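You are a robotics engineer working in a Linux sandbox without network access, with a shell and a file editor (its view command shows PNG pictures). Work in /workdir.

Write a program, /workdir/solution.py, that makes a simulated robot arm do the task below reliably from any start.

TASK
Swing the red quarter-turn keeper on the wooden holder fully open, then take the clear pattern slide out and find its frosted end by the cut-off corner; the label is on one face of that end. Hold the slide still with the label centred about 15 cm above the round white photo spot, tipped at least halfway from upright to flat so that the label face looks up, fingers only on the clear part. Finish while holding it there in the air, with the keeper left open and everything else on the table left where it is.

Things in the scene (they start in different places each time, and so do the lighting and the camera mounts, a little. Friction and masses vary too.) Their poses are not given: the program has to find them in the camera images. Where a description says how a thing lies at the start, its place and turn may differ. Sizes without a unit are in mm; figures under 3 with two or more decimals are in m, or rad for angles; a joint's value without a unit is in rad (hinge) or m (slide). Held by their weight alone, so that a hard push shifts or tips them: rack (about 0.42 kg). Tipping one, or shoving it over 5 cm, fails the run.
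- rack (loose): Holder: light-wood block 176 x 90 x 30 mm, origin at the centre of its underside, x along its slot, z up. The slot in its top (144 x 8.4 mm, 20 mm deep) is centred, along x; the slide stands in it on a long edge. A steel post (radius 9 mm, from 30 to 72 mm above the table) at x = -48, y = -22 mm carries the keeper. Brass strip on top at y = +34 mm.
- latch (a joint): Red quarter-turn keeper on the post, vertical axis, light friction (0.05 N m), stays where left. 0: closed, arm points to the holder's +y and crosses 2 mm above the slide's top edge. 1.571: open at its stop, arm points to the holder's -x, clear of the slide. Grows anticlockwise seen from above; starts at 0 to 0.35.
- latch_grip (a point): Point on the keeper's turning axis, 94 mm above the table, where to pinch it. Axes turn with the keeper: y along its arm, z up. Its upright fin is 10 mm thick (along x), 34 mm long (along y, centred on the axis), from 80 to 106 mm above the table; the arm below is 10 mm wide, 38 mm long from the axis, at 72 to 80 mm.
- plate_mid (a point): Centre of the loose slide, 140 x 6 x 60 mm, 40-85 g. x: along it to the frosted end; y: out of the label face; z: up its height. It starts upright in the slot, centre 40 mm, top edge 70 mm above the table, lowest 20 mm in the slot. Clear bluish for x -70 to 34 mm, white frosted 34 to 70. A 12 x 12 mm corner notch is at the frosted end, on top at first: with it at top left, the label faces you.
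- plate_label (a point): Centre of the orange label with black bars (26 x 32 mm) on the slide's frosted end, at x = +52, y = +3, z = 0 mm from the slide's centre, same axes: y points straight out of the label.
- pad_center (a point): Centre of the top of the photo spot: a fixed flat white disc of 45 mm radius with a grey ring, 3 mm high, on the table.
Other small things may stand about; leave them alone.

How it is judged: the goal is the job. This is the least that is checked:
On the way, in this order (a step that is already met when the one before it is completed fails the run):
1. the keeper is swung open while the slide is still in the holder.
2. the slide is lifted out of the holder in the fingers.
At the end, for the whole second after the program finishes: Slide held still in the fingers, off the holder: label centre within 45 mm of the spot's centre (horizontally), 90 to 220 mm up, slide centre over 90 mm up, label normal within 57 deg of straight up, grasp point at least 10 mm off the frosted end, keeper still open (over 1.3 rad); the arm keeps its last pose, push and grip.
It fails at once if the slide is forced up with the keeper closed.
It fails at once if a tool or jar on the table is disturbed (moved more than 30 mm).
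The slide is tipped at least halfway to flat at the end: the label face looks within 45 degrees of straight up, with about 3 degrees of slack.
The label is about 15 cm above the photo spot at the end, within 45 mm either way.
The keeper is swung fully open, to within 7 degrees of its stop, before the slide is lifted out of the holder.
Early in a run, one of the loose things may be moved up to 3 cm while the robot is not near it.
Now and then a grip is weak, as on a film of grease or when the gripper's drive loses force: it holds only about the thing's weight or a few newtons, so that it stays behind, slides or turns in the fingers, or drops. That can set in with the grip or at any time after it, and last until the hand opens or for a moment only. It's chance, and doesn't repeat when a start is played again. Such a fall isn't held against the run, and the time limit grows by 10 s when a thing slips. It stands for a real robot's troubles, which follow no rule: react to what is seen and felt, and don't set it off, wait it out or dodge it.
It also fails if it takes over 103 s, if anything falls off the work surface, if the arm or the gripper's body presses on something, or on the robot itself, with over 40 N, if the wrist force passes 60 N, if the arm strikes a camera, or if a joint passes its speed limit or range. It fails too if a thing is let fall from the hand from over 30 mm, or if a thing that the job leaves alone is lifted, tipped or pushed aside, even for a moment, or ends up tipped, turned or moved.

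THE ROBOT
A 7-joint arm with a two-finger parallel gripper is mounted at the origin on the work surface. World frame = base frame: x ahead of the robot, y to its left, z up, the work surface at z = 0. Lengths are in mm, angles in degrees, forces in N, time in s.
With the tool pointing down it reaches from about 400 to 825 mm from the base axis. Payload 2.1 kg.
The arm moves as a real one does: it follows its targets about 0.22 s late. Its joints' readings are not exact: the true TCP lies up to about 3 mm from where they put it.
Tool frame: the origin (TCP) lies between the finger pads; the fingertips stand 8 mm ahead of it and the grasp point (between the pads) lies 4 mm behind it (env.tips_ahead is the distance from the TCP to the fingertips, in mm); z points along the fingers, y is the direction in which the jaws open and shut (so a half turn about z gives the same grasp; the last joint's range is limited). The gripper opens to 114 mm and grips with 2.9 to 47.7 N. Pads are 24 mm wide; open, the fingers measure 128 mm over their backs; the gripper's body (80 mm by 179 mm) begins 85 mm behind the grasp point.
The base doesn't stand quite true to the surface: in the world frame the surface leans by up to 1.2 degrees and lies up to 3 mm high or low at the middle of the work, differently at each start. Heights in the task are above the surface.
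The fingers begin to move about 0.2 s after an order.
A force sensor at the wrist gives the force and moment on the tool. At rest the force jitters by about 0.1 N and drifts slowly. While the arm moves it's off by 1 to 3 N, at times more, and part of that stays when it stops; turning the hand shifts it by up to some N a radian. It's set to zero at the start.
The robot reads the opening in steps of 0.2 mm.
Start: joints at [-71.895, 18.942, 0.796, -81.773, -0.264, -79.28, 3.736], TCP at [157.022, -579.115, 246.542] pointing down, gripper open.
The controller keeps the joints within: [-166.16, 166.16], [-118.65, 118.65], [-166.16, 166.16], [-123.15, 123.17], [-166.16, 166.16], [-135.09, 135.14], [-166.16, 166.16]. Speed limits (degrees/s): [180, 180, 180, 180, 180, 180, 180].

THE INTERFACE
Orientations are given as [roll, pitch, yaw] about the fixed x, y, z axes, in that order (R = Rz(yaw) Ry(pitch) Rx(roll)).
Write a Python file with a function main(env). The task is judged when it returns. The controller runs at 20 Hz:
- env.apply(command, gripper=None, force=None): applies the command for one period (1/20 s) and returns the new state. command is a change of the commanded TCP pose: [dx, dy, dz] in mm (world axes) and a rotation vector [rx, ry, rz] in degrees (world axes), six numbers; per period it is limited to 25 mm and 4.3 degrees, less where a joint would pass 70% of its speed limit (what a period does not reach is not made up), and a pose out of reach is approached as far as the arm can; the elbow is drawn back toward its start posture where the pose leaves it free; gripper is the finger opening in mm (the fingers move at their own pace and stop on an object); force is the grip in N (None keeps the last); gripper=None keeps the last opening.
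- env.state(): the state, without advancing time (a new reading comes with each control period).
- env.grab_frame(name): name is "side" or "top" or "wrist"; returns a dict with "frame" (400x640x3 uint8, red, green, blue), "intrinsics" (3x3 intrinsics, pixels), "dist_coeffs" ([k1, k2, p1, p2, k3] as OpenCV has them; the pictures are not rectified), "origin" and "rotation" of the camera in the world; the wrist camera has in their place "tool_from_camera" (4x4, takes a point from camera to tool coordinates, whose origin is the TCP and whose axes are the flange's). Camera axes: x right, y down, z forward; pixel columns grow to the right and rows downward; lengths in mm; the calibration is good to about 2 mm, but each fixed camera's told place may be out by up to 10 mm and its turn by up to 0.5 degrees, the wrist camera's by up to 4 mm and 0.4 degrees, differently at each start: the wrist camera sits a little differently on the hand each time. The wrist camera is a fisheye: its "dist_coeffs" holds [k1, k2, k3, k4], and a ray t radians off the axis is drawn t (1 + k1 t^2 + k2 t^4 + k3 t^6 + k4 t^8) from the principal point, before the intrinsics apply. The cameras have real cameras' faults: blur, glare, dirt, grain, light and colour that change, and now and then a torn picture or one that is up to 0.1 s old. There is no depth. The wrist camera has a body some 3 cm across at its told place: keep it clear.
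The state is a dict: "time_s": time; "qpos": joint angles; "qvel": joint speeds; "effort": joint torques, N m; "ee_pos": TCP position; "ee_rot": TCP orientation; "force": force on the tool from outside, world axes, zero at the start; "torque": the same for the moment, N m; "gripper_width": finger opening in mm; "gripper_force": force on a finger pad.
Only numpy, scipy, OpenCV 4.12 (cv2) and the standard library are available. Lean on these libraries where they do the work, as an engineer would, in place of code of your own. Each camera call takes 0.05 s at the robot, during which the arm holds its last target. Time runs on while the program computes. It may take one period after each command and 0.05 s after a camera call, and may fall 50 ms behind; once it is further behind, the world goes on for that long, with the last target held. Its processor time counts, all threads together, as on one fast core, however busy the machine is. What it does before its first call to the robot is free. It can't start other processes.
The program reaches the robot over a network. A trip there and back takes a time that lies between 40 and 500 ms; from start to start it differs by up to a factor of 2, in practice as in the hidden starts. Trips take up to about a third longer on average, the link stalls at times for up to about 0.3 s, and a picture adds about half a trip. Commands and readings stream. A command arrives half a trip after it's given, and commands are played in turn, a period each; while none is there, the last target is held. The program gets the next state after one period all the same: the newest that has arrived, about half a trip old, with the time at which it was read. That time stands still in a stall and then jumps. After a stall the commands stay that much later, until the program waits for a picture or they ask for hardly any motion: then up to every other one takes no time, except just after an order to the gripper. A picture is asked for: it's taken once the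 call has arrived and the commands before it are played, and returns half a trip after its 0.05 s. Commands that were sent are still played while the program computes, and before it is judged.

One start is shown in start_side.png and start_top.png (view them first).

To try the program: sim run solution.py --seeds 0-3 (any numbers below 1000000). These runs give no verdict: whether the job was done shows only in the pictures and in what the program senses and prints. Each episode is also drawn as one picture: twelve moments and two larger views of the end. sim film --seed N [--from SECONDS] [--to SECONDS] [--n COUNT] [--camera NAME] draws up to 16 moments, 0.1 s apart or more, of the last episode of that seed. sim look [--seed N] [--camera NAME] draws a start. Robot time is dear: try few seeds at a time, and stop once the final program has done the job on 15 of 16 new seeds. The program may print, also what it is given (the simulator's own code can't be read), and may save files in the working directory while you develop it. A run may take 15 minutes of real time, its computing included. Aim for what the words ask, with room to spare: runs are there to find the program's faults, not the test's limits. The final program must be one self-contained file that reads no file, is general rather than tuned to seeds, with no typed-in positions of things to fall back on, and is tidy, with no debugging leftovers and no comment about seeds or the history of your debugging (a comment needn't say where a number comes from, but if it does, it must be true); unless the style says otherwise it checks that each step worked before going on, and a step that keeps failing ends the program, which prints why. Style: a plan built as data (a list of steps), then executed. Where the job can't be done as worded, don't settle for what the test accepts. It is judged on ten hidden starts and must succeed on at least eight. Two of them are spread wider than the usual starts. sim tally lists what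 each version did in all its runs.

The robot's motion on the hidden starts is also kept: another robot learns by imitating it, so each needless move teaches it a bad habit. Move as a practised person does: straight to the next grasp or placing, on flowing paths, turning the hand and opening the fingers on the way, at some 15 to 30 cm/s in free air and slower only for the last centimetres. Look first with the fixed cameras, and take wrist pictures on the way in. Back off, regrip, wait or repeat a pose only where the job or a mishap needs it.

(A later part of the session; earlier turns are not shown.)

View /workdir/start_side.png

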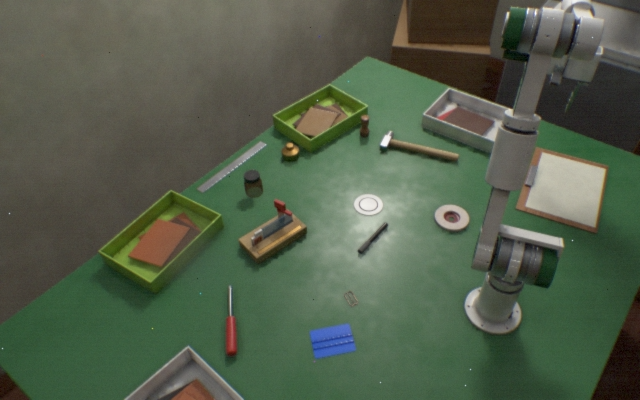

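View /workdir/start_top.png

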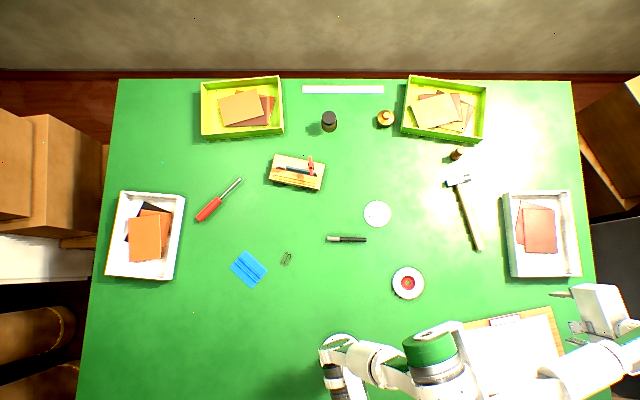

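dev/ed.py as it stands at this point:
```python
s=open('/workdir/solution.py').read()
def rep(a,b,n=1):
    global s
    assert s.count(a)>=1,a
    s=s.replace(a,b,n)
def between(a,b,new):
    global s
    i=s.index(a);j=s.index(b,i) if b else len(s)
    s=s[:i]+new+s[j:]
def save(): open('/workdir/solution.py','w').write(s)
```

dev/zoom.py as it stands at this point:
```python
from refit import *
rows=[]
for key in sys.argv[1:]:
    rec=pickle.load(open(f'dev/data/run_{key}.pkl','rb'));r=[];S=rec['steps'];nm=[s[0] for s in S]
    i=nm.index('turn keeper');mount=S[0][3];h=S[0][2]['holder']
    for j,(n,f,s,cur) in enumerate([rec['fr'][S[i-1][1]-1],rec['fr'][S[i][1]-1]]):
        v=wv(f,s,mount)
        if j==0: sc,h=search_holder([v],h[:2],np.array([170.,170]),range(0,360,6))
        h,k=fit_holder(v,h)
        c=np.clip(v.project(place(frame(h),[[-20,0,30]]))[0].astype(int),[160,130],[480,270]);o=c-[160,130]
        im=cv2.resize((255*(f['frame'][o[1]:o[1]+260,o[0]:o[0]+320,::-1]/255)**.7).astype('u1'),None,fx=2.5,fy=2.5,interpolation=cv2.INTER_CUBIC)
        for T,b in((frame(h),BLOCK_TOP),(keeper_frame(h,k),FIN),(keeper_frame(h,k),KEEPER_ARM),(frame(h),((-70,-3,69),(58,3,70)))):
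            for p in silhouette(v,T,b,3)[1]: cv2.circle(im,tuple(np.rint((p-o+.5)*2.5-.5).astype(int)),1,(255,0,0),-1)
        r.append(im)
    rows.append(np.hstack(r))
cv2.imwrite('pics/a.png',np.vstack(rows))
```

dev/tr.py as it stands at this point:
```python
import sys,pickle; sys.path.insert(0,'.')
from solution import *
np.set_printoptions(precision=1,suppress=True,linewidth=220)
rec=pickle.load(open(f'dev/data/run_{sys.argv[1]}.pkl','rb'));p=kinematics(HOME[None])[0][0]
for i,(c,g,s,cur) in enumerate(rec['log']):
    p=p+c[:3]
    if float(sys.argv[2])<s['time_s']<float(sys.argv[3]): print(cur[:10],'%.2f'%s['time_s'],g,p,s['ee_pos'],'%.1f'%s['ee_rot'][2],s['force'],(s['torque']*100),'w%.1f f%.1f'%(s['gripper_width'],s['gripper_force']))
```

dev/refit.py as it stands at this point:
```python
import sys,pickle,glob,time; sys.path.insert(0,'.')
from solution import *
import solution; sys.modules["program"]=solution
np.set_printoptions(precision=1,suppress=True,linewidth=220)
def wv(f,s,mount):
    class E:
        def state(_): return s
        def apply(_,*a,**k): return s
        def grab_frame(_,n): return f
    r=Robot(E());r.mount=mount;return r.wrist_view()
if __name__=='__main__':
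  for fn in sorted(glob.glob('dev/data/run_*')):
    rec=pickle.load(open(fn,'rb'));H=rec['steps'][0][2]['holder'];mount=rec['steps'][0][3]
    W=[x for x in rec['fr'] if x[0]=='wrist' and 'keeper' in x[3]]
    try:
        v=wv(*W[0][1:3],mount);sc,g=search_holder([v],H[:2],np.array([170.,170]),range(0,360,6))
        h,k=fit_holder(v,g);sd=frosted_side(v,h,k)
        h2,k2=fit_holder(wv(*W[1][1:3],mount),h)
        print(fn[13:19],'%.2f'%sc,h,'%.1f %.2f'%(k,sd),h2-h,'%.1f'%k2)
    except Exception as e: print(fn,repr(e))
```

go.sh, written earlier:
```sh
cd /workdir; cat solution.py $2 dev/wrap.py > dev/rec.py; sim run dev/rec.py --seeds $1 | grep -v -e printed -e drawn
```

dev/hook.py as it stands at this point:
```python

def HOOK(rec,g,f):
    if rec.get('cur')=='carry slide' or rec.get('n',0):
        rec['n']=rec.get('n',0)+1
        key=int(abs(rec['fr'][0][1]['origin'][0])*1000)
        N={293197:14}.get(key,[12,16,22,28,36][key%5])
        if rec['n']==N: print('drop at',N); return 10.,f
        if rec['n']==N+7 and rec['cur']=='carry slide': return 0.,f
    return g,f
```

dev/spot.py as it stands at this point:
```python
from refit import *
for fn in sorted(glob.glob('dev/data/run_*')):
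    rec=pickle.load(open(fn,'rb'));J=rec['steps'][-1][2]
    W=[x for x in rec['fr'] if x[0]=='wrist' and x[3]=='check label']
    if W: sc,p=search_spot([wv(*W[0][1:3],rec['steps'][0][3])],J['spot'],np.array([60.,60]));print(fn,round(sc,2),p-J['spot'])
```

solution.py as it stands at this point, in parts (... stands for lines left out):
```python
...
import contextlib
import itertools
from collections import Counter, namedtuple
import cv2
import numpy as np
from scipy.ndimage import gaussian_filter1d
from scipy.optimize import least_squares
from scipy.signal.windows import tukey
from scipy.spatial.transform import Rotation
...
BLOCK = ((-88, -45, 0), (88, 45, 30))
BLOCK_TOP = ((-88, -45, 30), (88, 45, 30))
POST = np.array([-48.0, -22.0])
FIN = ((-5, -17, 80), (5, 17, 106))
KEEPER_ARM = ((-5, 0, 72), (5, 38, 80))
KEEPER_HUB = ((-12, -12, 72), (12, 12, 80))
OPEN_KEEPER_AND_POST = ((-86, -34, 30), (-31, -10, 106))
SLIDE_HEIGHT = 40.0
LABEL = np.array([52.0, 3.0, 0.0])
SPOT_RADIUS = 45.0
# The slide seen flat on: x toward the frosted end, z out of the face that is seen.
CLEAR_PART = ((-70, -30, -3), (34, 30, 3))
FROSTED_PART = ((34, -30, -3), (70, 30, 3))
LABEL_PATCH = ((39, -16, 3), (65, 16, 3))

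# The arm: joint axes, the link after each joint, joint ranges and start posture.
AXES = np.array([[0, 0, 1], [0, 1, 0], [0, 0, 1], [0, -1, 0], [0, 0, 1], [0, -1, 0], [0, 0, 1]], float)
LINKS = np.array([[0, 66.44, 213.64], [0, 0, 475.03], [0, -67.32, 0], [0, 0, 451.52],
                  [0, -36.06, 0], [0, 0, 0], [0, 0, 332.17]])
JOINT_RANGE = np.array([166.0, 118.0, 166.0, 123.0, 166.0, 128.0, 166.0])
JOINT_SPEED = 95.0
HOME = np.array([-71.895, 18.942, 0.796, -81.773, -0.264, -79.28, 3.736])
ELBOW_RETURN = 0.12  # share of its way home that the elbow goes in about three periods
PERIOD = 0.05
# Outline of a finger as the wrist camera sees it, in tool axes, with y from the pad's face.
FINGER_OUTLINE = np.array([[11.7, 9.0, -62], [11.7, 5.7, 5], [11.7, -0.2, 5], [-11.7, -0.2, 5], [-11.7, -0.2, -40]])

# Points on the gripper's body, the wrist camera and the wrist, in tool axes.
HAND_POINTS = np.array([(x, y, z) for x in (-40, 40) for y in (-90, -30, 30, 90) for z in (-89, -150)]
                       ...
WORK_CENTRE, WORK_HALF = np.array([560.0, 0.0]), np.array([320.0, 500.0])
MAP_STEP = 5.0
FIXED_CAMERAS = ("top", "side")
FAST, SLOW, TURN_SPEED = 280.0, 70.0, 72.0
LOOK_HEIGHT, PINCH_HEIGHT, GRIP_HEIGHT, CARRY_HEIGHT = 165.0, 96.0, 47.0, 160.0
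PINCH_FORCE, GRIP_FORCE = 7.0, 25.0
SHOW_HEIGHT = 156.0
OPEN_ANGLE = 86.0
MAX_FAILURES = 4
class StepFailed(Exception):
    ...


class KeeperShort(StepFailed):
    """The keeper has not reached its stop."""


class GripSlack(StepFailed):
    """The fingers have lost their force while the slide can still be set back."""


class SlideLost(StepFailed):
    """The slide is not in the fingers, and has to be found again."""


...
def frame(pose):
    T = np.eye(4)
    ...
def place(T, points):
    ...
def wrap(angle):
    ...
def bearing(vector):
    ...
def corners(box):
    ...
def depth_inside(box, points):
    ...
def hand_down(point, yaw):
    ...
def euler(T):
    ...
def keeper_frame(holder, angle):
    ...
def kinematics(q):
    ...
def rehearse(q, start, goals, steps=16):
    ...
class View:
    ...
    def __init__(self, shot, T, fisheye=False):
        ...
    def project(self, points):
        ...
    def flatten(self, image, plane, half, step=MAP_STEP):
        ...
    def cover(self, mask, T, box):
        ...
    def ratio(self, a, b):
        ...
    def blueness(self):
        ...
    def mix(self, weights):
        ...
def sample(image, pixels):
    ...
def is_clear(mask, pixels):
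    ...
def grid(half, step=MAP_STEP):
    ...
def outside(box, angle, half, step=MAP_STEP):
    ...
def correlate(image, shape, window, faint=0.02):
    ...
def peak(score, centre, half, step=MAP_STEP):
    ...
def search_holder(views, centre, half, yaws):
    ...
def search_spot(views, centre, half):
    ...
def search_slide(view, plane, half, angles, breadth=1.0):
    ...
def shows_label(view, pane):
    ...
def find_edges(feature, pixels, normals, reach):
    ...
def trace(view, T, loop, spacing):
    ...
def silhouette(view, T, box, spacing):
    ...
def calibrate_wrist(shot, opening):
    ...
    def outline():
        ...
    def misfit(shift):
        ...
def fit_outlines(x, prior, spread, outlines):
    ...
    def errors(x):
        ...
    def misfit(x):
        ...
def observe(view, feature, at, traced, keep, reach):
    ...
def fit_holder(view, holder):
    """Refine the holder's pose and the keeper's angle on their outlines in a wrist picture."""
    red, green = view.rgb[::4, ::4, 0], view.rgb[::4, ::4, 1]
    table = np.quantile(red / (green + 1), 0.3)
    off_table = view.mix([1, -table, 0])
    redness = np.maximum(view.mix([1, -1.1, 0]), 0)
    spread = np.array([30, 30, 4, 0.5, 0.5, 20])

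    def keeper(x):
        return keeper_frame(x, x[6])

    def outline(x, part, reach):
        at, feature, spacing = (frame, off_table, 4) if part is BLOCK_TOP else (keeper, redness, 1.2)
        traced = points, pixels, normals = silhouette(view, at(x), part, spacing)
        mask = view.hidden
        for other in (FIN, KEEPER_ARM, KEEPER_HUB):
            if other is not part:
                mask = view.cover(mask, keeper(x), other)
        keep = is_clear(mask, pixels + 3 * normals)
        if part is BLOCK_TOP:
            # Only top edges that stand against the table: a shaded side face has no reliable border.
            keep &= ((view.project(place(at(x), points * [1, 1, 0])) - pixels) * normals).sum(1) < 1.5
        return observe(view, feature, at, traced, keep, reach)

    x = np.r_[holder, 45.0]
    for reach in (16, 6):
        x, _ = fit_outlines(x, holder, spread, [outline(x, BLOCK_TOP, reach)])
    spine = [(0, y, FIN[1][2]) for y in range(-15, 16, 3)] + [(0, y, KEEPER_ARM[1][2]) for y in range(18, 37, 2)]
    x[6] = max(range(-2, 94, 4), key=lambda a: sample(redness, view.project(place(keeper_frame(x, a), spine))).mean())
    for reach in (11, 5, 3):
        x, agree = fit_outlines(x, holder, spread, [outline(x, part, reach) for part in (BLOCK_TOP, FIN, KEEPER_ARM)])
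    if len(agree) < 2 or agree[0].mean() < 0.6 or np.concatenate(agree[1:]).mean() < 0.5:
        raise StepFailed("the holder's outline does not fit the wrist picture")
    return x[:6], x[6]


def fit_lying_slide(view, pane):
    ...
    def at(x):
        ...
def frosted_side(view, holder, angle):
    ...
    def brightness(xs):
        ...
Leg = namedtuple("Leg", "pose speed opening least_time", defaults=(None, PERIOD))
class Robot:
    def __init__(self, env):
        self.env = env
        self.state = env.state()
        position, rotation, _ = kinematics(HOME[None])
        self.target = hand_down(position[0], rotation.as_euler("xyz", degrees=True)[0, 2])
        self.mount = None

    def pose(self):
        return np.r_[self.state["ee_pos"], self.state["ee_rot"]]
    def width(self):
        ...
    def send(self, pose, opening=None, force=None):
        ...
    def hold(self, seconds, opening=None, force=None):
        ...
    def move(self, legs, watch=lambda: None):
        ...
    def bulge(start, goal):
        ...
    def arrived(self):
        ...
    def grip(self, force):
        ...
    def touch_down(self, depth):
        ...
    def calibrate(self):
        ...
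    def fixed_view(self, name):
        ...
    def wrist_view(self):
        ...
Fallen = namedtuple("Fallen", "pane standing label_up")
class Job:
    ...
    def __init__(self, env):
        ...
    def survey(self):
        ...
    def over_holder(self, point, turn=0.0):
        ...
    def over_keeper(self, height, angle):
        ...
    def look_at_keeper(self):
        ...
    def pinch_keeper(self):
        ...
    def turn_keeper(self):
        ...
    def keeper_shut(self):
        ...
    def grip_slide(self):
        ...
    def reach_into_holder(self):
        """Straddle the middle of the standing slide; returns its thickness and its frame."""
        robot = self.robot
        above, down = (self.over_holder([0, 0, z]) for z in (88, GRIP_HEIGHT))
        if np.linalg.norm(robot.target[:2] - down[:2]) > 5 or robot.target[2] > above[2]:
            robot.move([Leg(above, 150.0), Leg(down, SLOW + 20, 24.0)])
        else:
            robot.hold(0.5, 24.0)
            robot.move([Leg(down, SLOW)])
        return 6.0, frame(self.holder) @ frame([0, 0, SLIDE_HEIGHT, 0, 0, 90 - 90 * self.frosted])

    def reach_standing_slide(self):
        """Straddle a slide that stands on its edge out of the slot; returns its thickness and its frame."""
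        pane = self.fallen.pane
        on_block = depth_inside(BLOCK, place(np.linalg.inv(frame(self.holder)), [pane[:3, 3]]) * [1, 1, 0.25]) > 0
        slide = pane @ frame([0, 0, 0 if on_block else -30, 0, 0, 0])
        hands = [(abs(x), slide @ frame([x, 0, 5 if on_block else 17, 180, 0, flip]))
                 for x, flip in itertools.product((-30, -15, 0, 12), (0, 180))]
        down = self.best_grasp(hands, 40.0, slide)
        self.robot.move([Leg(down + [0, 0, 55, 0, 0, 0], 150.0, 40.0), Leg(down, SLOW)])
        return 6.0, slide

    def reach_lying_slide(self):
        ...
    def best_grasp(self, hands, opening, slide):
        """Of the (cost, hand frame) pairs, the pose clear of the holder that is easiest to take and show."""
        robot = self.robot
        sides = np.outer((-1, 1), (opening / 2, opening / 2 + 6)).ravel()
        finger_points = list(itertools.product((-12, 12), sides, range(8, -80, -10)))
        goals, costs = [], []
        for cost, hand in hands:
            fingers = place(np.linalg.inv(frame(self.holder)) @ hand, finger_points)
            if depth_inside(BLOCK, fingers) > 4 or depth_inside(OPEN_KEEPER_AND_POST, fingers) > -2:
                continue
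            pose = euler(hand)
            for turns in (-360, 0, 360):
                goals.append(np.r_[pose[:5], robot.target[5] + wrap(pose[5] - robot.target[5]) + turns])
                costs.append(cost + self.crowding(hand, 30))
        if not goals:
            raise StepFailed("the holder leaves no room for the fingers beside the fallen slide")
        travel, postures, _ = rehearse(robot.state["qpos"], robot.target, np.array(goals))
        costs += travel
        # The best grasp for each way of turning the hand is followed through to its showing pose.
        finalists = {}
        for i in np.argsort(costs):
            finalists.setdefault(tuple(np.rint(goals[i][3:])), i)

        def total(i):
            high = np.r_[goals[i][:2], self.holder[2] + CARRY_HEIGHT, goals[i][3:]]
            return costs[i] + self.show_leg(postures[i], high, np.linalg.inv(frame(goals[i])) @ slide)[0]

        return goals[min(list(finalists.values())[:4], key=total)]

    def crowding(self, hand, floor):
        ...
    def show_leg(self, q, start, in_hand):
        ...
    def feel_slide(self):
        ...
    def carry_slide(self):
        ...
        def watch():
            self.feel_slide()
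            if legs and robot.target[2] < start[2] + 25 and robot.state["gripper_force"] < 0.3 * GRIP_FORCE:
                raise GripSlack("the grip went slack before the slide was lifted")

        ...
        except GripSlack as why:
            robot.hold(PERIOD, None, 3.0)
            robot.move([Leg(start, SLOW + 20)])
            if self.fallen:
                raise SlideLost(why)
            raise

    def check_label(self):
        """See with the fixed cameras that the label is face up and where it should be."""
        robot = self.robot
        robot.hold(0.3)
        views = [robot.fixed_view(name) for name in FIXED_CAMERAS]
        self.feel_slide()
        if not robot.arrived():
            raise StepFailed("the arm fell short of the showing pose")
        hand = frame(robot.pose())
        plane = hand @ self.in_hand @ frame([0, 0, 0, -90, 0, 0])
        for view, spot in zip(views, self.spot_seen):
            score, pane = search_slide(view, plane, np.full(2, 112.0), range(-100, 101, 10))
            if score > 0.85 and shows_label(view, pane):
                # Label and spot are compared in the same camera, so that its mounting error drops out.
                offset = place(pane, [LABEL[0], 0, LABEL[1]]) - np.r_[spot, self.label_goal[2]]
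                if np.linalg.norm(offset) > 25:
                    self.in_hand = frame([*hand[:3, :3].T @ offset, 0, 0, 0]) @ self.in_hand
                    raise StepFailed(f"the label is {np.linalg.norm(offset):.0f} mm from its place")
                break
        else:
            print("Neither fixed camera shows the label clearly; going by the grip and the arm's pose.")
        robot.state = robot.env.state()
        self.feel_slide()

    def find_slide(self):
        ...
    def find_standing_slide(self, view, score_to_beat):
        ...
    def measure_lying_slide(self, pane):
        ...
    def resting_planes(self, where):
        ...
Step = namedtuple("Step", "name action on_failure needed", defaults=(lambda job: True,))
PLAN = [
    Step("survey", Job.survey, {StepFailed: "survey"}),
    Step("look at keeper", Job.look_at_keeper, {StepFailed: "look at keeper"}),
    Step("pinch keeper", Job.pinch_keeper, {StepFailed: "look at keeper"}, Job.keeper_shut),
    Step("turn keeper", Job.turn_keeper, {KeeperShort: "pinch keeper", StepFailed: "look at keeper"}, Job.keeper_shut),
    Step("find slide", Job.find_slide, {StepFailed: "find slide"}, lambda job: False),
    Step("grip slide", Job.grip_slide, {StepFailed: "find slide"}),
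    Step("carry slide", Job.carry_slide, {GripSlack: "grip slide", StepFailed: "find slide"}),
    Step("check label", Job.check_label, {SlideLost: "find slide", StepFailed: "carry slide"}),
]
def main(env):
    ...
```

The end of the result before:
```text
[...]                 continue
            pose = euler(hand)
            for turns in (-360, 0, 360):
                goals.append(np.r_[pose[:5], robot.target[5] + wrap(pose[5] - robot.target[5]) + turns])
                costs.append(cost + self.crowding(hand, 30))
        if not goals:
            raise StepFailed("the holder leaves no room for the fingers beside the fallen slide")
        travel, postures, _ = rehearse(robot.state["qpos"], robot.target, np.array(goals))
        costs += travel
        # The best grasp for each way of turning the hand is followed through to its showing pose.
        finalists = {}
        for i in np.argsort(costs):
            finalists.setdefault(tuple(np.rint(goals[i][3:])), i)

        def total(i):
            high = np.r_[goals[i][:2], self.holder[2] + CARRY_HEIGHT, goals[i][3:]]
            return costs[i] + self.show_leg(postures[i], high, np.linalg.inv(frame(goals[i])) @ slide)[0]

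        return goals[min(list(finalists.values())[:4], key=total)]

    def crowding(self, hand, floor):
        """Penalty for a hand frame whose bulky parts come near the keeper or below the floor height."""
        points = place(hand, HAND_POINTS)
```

```bash
cd /workdir/dev; python3 - <<'E'
from ed import *
between("            if legs and robot.target[2]","    def check_label",'''            if legs and robot.target[2] < start[2] + 16 and robot.state["gripper_force"] < 0.5 * GRIP_FORCE:
                raise (SlideLost if self.fallen else GripSlack)("the grip went slack before the slide was lifted")

        robot.move(legs + [show], watch)

''')
rep('''            robot.hold(0.5, 24.0)
            robot.move([Leg(down, SLOW)])
''','''            robot.move([Leg(down, SLOW, 24.0, least_time=0.4)])
''')
rep("while the slide can still be set back","while the slide is still in its slot")
rep('''        self.mount = None

''','''        self.mount = None
        self.arrived()

''')
rep('''        on_block = depth_inside(BLOCK, place(np.linalg.inv(frame(self.holder)), [pane[:3, 3]]) * [1, 1, 0.25]) > 0
''','''        on_block = (np.abs(place(np.linalg.inv(frame(self.holder)), pane[:3, 3])[:2]) < BLOCK[1][:2]).all()
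''')
rep("        costs += travel\n        # The best","        costs = np.add(costs, travel)\n        # The best")
rep("joint axes, the link after each joint, joint ranges and start posture.","joint axes, the link after each joint, the ranges and speed planned with, start posture.")
rep("ELBOW_RETURN = 0.12  # share of its way home that the elbow goes in about three periods","ELBOW_RETURN = 0.12  # the controller's pull on the elbow over about three periods")
save()
E
cd ..; cat > dev/hook.py <<'E'

def HOOK(rec,g,f):
    key=int(abs(rec['fr'][0][1]['origin'][0])*1000)
    if key==266490 and (rec.get('cur')=='carry slide' or rec.get('n',0)):
        rec['n']=rec.get('n',0)+1
        if rec['n']==12: print('drop'); return 10.,f
        if rec['n']==19 and rec['cur']=='carry slide': return 0.,f
    return g,f
_g=Job.grip_slide
def _g2(job):
    _g(job)
    if job.holder[0]>540: job.in_hand=frame([30,0,-20,0,0,0])@job.in_hand; print('shifted')
PLAN[5]=PLAN[5]._replace(action=_g2)
E
bash dev/go.sh 3,19 dev/hook.py;  cp $(ls -t pics/film_*_19.png | head -1) pics/b.png
```

View /workdir/pics/b.png

```text
seed 3: ran (18.89 s, 0.44 s of it while the program computed)
  peaks (forces smoothed over 0.04 s; joint_speed as a share of its limit): {'wrist_N': 6.26, 'joint_speed': 0.36}
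    survey          t1.0 cpu0.29 H [570. 135.   0.   0.   0.  45.] k10.0 err [ 2.5  2.1 -4.5] w113.6 F0.0
    look at keeper  t5.0 cpu0.28 H [575.5 136.2   1.1  -0.1  -0.4  37.4] k8.3 err [-0.2 -4.1  0. ] w40.1 F1.7
    pinch keeper    t6.6 cpu0.05 H [575.5 136.2   1.1  -0.1  -0.4  37.4] k8.3 err [-0.2  0.8 -0. ] w10.0 F2.5
    turn keeper     t9.2 cpu0.19 H [574.1 139.8  -0.4  -0.1  -0.6  39.7] k81.6 err [-0.4 -0.6 -0.5] w51.6 F6.0
    'turn keeper' failed: the keeper stands at 82 degrees, short of its stop. Going on with 'pinch keeper'.
    pinch keeper    t10.3 cpu0.04 H [574.1 139.8  -0.4  -0.1  -0.6  39.7] k81.6 err [-0.3 -0.3  0. ] w10.0 F1.3
    turn keeper     t11.7 cpu0.14 H [572.1 138.9  -1.4  -0.1  -0.8  40.9] k83.6 err [-0.   0.1  0. ] w51.6 F1.2
    'turn keeper' failed: the keeper stands at 84 degrees, short of its stop. Going on with 'pinch keeper'.
    pinch keeper    t12.8 cpu0.03 H [572.1 138.9  -1.4  -0.1  -0.8  40.9] k83.6 err [-0.1  0.3  0. ] w10.0 F1.1
    turn keeper     t14.1 cpu0.10 H [571.4 138.6  -1.6  -0.1  -0.9  42.2] k83.4 err [ 0.4 -0.1 -0. ] w51.6 F2.3
    'turn keeper' failed: the keeper stands at 83 degrees, short of its stop. Going on with 'pinch keeper'.
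    pinch keeper    t15.2 cpu0.03 H [571.4 138.6  -1.6  -0.1  -0.9  42.2] k83.4 err [-0.3  0.2  0. ] w10.0 F0.9
    turn keeper     t16.5 cpu0.14 H [571.2 138.4  -1.4  -0.1  -1.   43.3] k82.9 err [ 0.5  0.2 -0.2] w51.6 F4.3
    Stopped: 'turn keeper' keeps failing: the keeper stands at 83 degrees, short of its stop.
    key 245866 q [  12.7   20.6    0.4 -100.3   -0.1  -59.1  -31. ]
seed 19: ran (57.89 s, 4.92 s of it while the program computed)
  peaks (forces smoothed over 0.04 s; joint_speed as a share of its limit): {'wrist_N': 8.53, 'joint_speed': 0.79}
    survey          t1.1 cpu0.27 H [530. 255.   0.   0.   0. 210.] k10.0 err [ 2.3  2.3 -2. ] w113.6 F0.0
    look at keeper  t6.1 cpu0.40 H [524.3 248.    2.1  -0.1   0.4 205.5] k8.0 err [ 1.1 -3.5  0. ] w40.1 F2.2
    pinch keeper    t7.7 cpu0.05 H [524.3 248.    2.1  -0.1   0.4 205.5] k8.0 err [-2.3  1.5 -0.1] w10.0 F3.7
    turn keeper     t10.3 cpu0.14 H [529.1 245.8   2.8  -0.    0.4 206.1] k90.2 err [-0.2  0.1 -0.5] w51.6 F9.2
    grip slide      t12.0 cpu0.05 H [529.1 245.8   2.8  -0.    0.4 206.1] k90.2 err [ 0.2 -1.1  0.1] w5.8 F1.7
    drop
    carry slide     t13.5 cpu0.07 H [529.1 245.8   2.8  -0.    0.4 206.1] k90.2 err [12.8 62.3  1.5] w0.5 F3.5
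    'carry slide' failed: the slide slipped out of the fingers. Going on with 'find slide'.
    find slide      t17.2 cpu1.67 H [532.3 248.1   2.   -0.2   0.7 206.2] k90.1 err [ 0.1  0.9 -0.1] w76.0 F1.5
    grip slide      t23.0 cpu0.36 H [532.3 248.1   2.   -0.2   0.7 206.2] k90.1 err [-10.    3.2  24.3] w0.5 F1.9
    'grip slide' failed: the fingers closed to 0.5 mm, not on the slide. Going on with 'find slide'.
    find slide      t28.0 cpu1.83 H [530.7 243.    2.5  -0.    0.7 206.2] k90.0 err [ 2.6 -0.4  4.6] w76.0 F1.7
    grip slide      t33.9 cpu0.36 H [530.7 243.    2.5  -0.    0.7 206.2] k90.0 err [-2.9 -0.6 23.9] w0.5 F2.0
    'grip slide' failed: the fingers closed to 0.5 mm, not on the slide. Going on with 'find slide'.
    find slide      t38.9 cpu1.83 H [529.8 243.5   2.5  -0.1   0.6 205.9] k90.1 err [2.8 0.5 5.4] w76.0 F1.9
    grip slide      t44.8 cpu0.36 H [529.8 243.5   2.5  -0.1   0.6 205.9] k90.1 err [-2.3 -1.4 29.8] w0.5 F2.0
    'grip slide' failed: the fingers closed to 0.5 mm, not on the slide. Going on with 'find slide'.
    find slide      t49.5 cpu1.63 H [529.9 243.6   2.6   0.    0.6 206.1] k89.6 err [ 2.6 -0.4  5.2] w76.0 F2.0
    grip slide      t55.4 cpu0.37 H [529.9 243.6   2.6   0.    0.6 206.1] k89.6 err [-0.2 -0.2 22.9] w0.5 F1.5
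    Stopped: 'grip slide' keeps failing: the fingers closed to 0.5 mm, not on the slide.
    key 266490 q [  75.8   58.   -77.2 -123.1  121.4  -54.8  -93.4]
2 run
```

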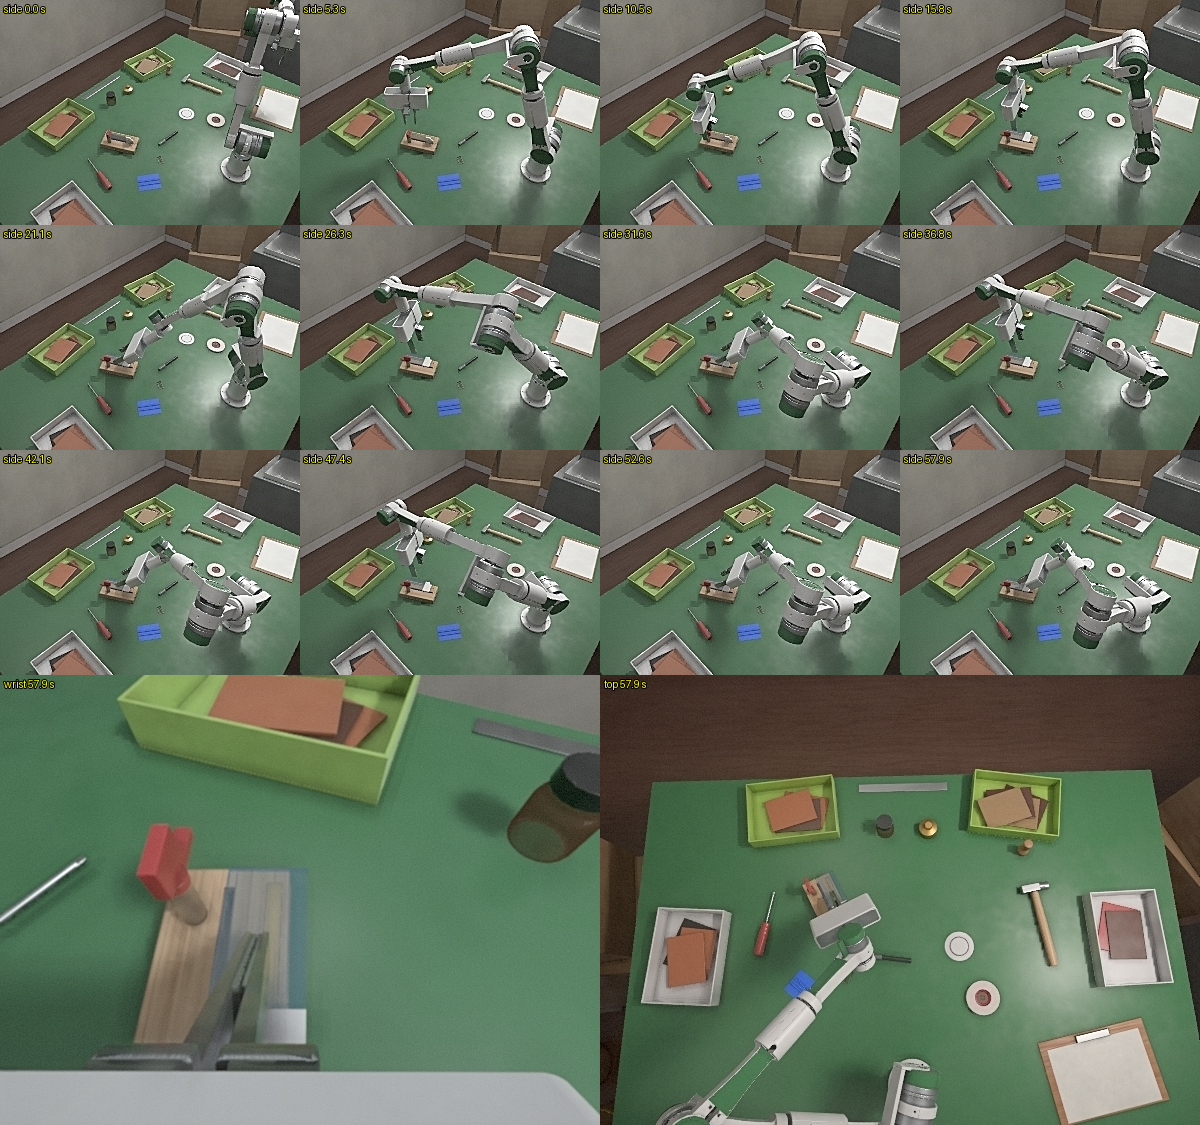

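```bash
cd /workdir; python3 dev/zoom.py 245866; python3 dev/tr.py 245866 7.8 9.1 | cut -c1-160
```

View /workdir/pics/a.png

```text
turn keepe 7.83 None [550.   89.3  96.8] [551.1  90.2  96.7] -0.5 [-0.7  0.4  5.5] [25.9  2.8 -6.3] w10.0 f7.0
turn keepe 7.88 None [550.   89.3  96.8] [551.2  90.3  96.7] 2.7 [-0.9  0.6  5.9] [23.9  1.7 -5.9] w10.0 f7.0
turn keepe 7.92 None [550.   89.3  96.8] [551.3  90.3  96.7] 5.4 [-1.3  0.9  5.8] [24.3  2.8 -6.6] w10.0 f7.0
turn keepe 7.97 None [550.   89.3  96.8] [551.3  90.3  96.7] 8.7 [-1.2  1.3  4.9] [23.5  2.4 -6.4] w10.0 f7.0
turn keepe 8.03 None [550.   89.3  96.8] [551.4  90.3  96.7] 12.6 [-1.1  0.6  5.4] [23.4  2.9 -7.3] w10.0 f7.0
turn keepe 8.08 None [550.   89.3  96.8] [551.4  90.3  96.7] 15.9 [-0.5  1.1  5.4] [23.8  3.6 -6.8] w10.0 f7.0
turn keepe 8.14 None [550.   89.3  96.8] [551.5  90.3  96.7] 19.8 [-1.1  0.8  5.5] [22.6  3.2 -6.8] w10.0 f7.0
turn keepe 8.17 None [550.   89.3  96.8] [551.5  90.3  96.7] 21.5 [-0.9  0.6  4.8] [21.7  4.  -7.4] w10.0 f7.0
turn keepe 8.23 None [550.   89.3  96.8] [551.5  90.3  96.7] 25.9 [-1.3  1.2  5.4] [20.8  2.4 -6.4] w10.0 f7.0
turn keepe 8.28 52.0 [550.   89.3  96.8] [551.6  90.3  96.7] 28.9 [-1.1  1.2  5.6] [19.7  3.4 -6.9] w10.0 f7.0
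turn keepe 8.34 None [550.   89.3  96.8] [551.6  90.3  96.7] 32.0 [-1.   0.4  5.4] [20.9  3.6 -6.5] w10.0 f7.0
turn keepe 8.38 None [550.   89.3  96.8] [551.6  90.3  96.7] 33.5 [-1.   0.6  5.5] [20.9  3.  -6.5] w10.0 f7.0
turn keepe 8.43 None [550.   89.3  96.8] [551.6  90.3  96.7] 35.6 [-0.9  0.6  5.5] [21.4  5.4 -5.6] w10.0 f7.0
turn keepe 8.48 None [550.   89.3  96.8] [551.5  90.4  96.7] 36.8 [-1.   1.   5.3] [23.   4.6 -5.8] w10.0 f7.0
turn keepe 8.53 None [550.   89.3  96.8] [551.5  90.4  96.7] 37.5 [-0.8  1.   5.3] [22.8  4.4 -5.5] w10.0 f7.0
turn keepe 8.57 None [550.   89.3  96.8] [551.5  90.4  96.7] 38.0 [-0.4  1.3  5.3] [27.1 -5.3 -5.3] w10.0 f7.0
turn keepe 8.64 None [550.   89.3  96.8] [551.4  90.4  96.6] 38.6 [0.5 1.7 5.6] [ 31.9 -30.6  -5.2] w10.0 f7.0
turn keepe 8.68 None [550.   89.3  96.8] [551.4  90.4  96.7] 38.8 [1.1 1.7 5.1] [ 29.7 -37.3  -5.8] w10.0 f7.0
turn keepe 8.73 None [550.   89.3  96.8] [549.8  89.5  96.1] 39.2 [-0.6 -0.1 -1.5] [ 0.7 -1.   0.9] w11.5 f0.0
```

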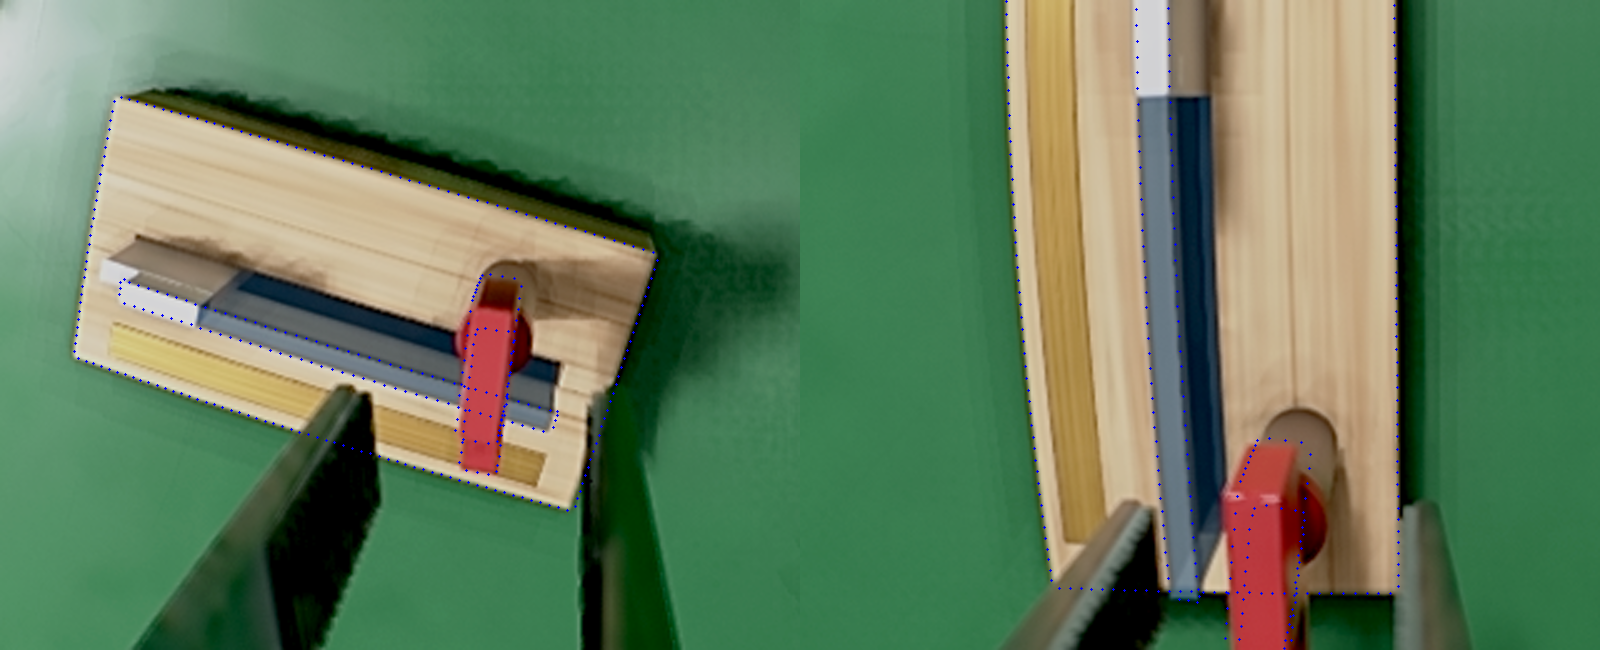

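```bash
cd /workdir; cat > dev/ang.py <<'E'
from refit import *
seen=set();E=[]
for fn in sorted(glob.glob('dev/data/run_*')):
    rec=pickle.load(open(fn,'rb'));S=rec['steps'];out=[]
    for i,st in enumerate(S):
        if st[0]=='look at keeper':
            n,f,s,c=rec['fr'][st[1]-1];v=wv(f,s,st[3]);_,g=search_holder([v],S[0][2]['holder'][:2],np.array([190.,190]),range(0,360,6));h,k=fit_holder(v,g);out+=['first %.1f (was %.1f)'%(k,st[2]['keeper']),h[:3]-st[2]['holder'][:3]]
        if st[0]!='turn keeper': continue
        n,f,s,c=rec['fr'][st[1]-1];h,k=fit_holder(wv(f,s,st[3]),S[i-1][2]['holder'])
        L=[l[2] for l in rec['log'] if l[3]=='turn keeper' and l[2]['time_s']<s['time_s'] and l[2]['gripper_width']<10.6]
        hand=90+wrap(2*(L[-1]['ee_rot'][2]-h[5]))/2;out+=['| %.1f hand %.1f'%(k,hand)];E.append(k-hand)
    print(fn[-10:-4],*out)
print(np.mean(E),np.std(E),np.abs(E).max())
E
python3 dev/ang.py | tail -1; cd dev; python3 - <<'E'
from ed import *
rep("    redness = np.maximum(view.mix([1, -1.1, 0]), 0)\n","    redness = np.clip(view.ratio(0, 1) - 0.5 * view.ratio(1, 2), 0.05, 0.28)\n")
save()
E
cd ..; python3 dev/ang.py;  python3 dev/zoom.py 245866 264060
```

View /workdir/pics/a.png

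```text
-1.6604103778344323 2.629640141207692 7.437424273452152
227167 first 4.4 (was 4.5) [-0.  -0.1 -0.1] | 90.1 hand 90.0
239957 first 13.8 (was 13.5) [ 0.3 -0.7  1. ] | 89.8 hand 90.3
245866 first 8.1 (was 8.3) [-0.1 -0.7  1. ] | 87.6 hand 89.1 | 89.0 hand 90.2 | 89.1 hand 90.1 | 88.9 hand 90.3
246229 first 17.4 (was 17.5) [ 0.2 -0.1  0.3] | 87.5 hand 86.8
246299 first 1.2 (was 1.9) [-0.1 -0.2 -0.2] | 89.6 hand 90.3
253250 first 8.0 (was 8.8) [ 0.3 -0.9  0.3] | 90.0 hand 90.2
255098 first 4.7 (was 6.2) [-6.1 -1.2  2.4] | 87.1 hand 87.6
256417 first 2.7 (was 3.1) [-0.2  0.   0.2] | 88.5 hand 90.5
258847 first 9.3 (was 9.3) [ 0.1 -0.   0.1] | 89.6 hand 90.0
262801 first 5.9 (was 6.3) [ 0.8 -0.3  1.5] | 89.8 hand 89.9
264060 first 11.5 (was 11.9) [-0.1 -0.1  0.1] | 87.3 hand 87.4
266490 first 8.9 (was 8.0) [0.  0.  0.1] | 90.6 hand 90.4
274055 first -0.0 (was 0.2) [4.6 1.5 0.5] first -0.6 (was 0.0) [4.5 1.3 0.4] | 89.1 hand 90.3
275065 first 2.0 (was 1.6) [-0.   0.1  0.1] | 90.0 hand 90.1
285027 first 2.3 (was 2.6) [ 3.6 -0.5  0.5] | 89.0 hand 90.7
293197 first 0.9 (was 1.0) [-0.5  0.1  0.7] | 88.8 hand 89.9
297364 first 0.0 (was 0.0) [0.3 0.2 0.4] | 85.3 hand 86.3 | 89.5 hand 89.7
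298527 first 10.7 (was 10.7) [-0. -0. -0.] | 89.2 hand 89.7
-0.6629367888671509 0.6629262903676255 1.996440075312094
```

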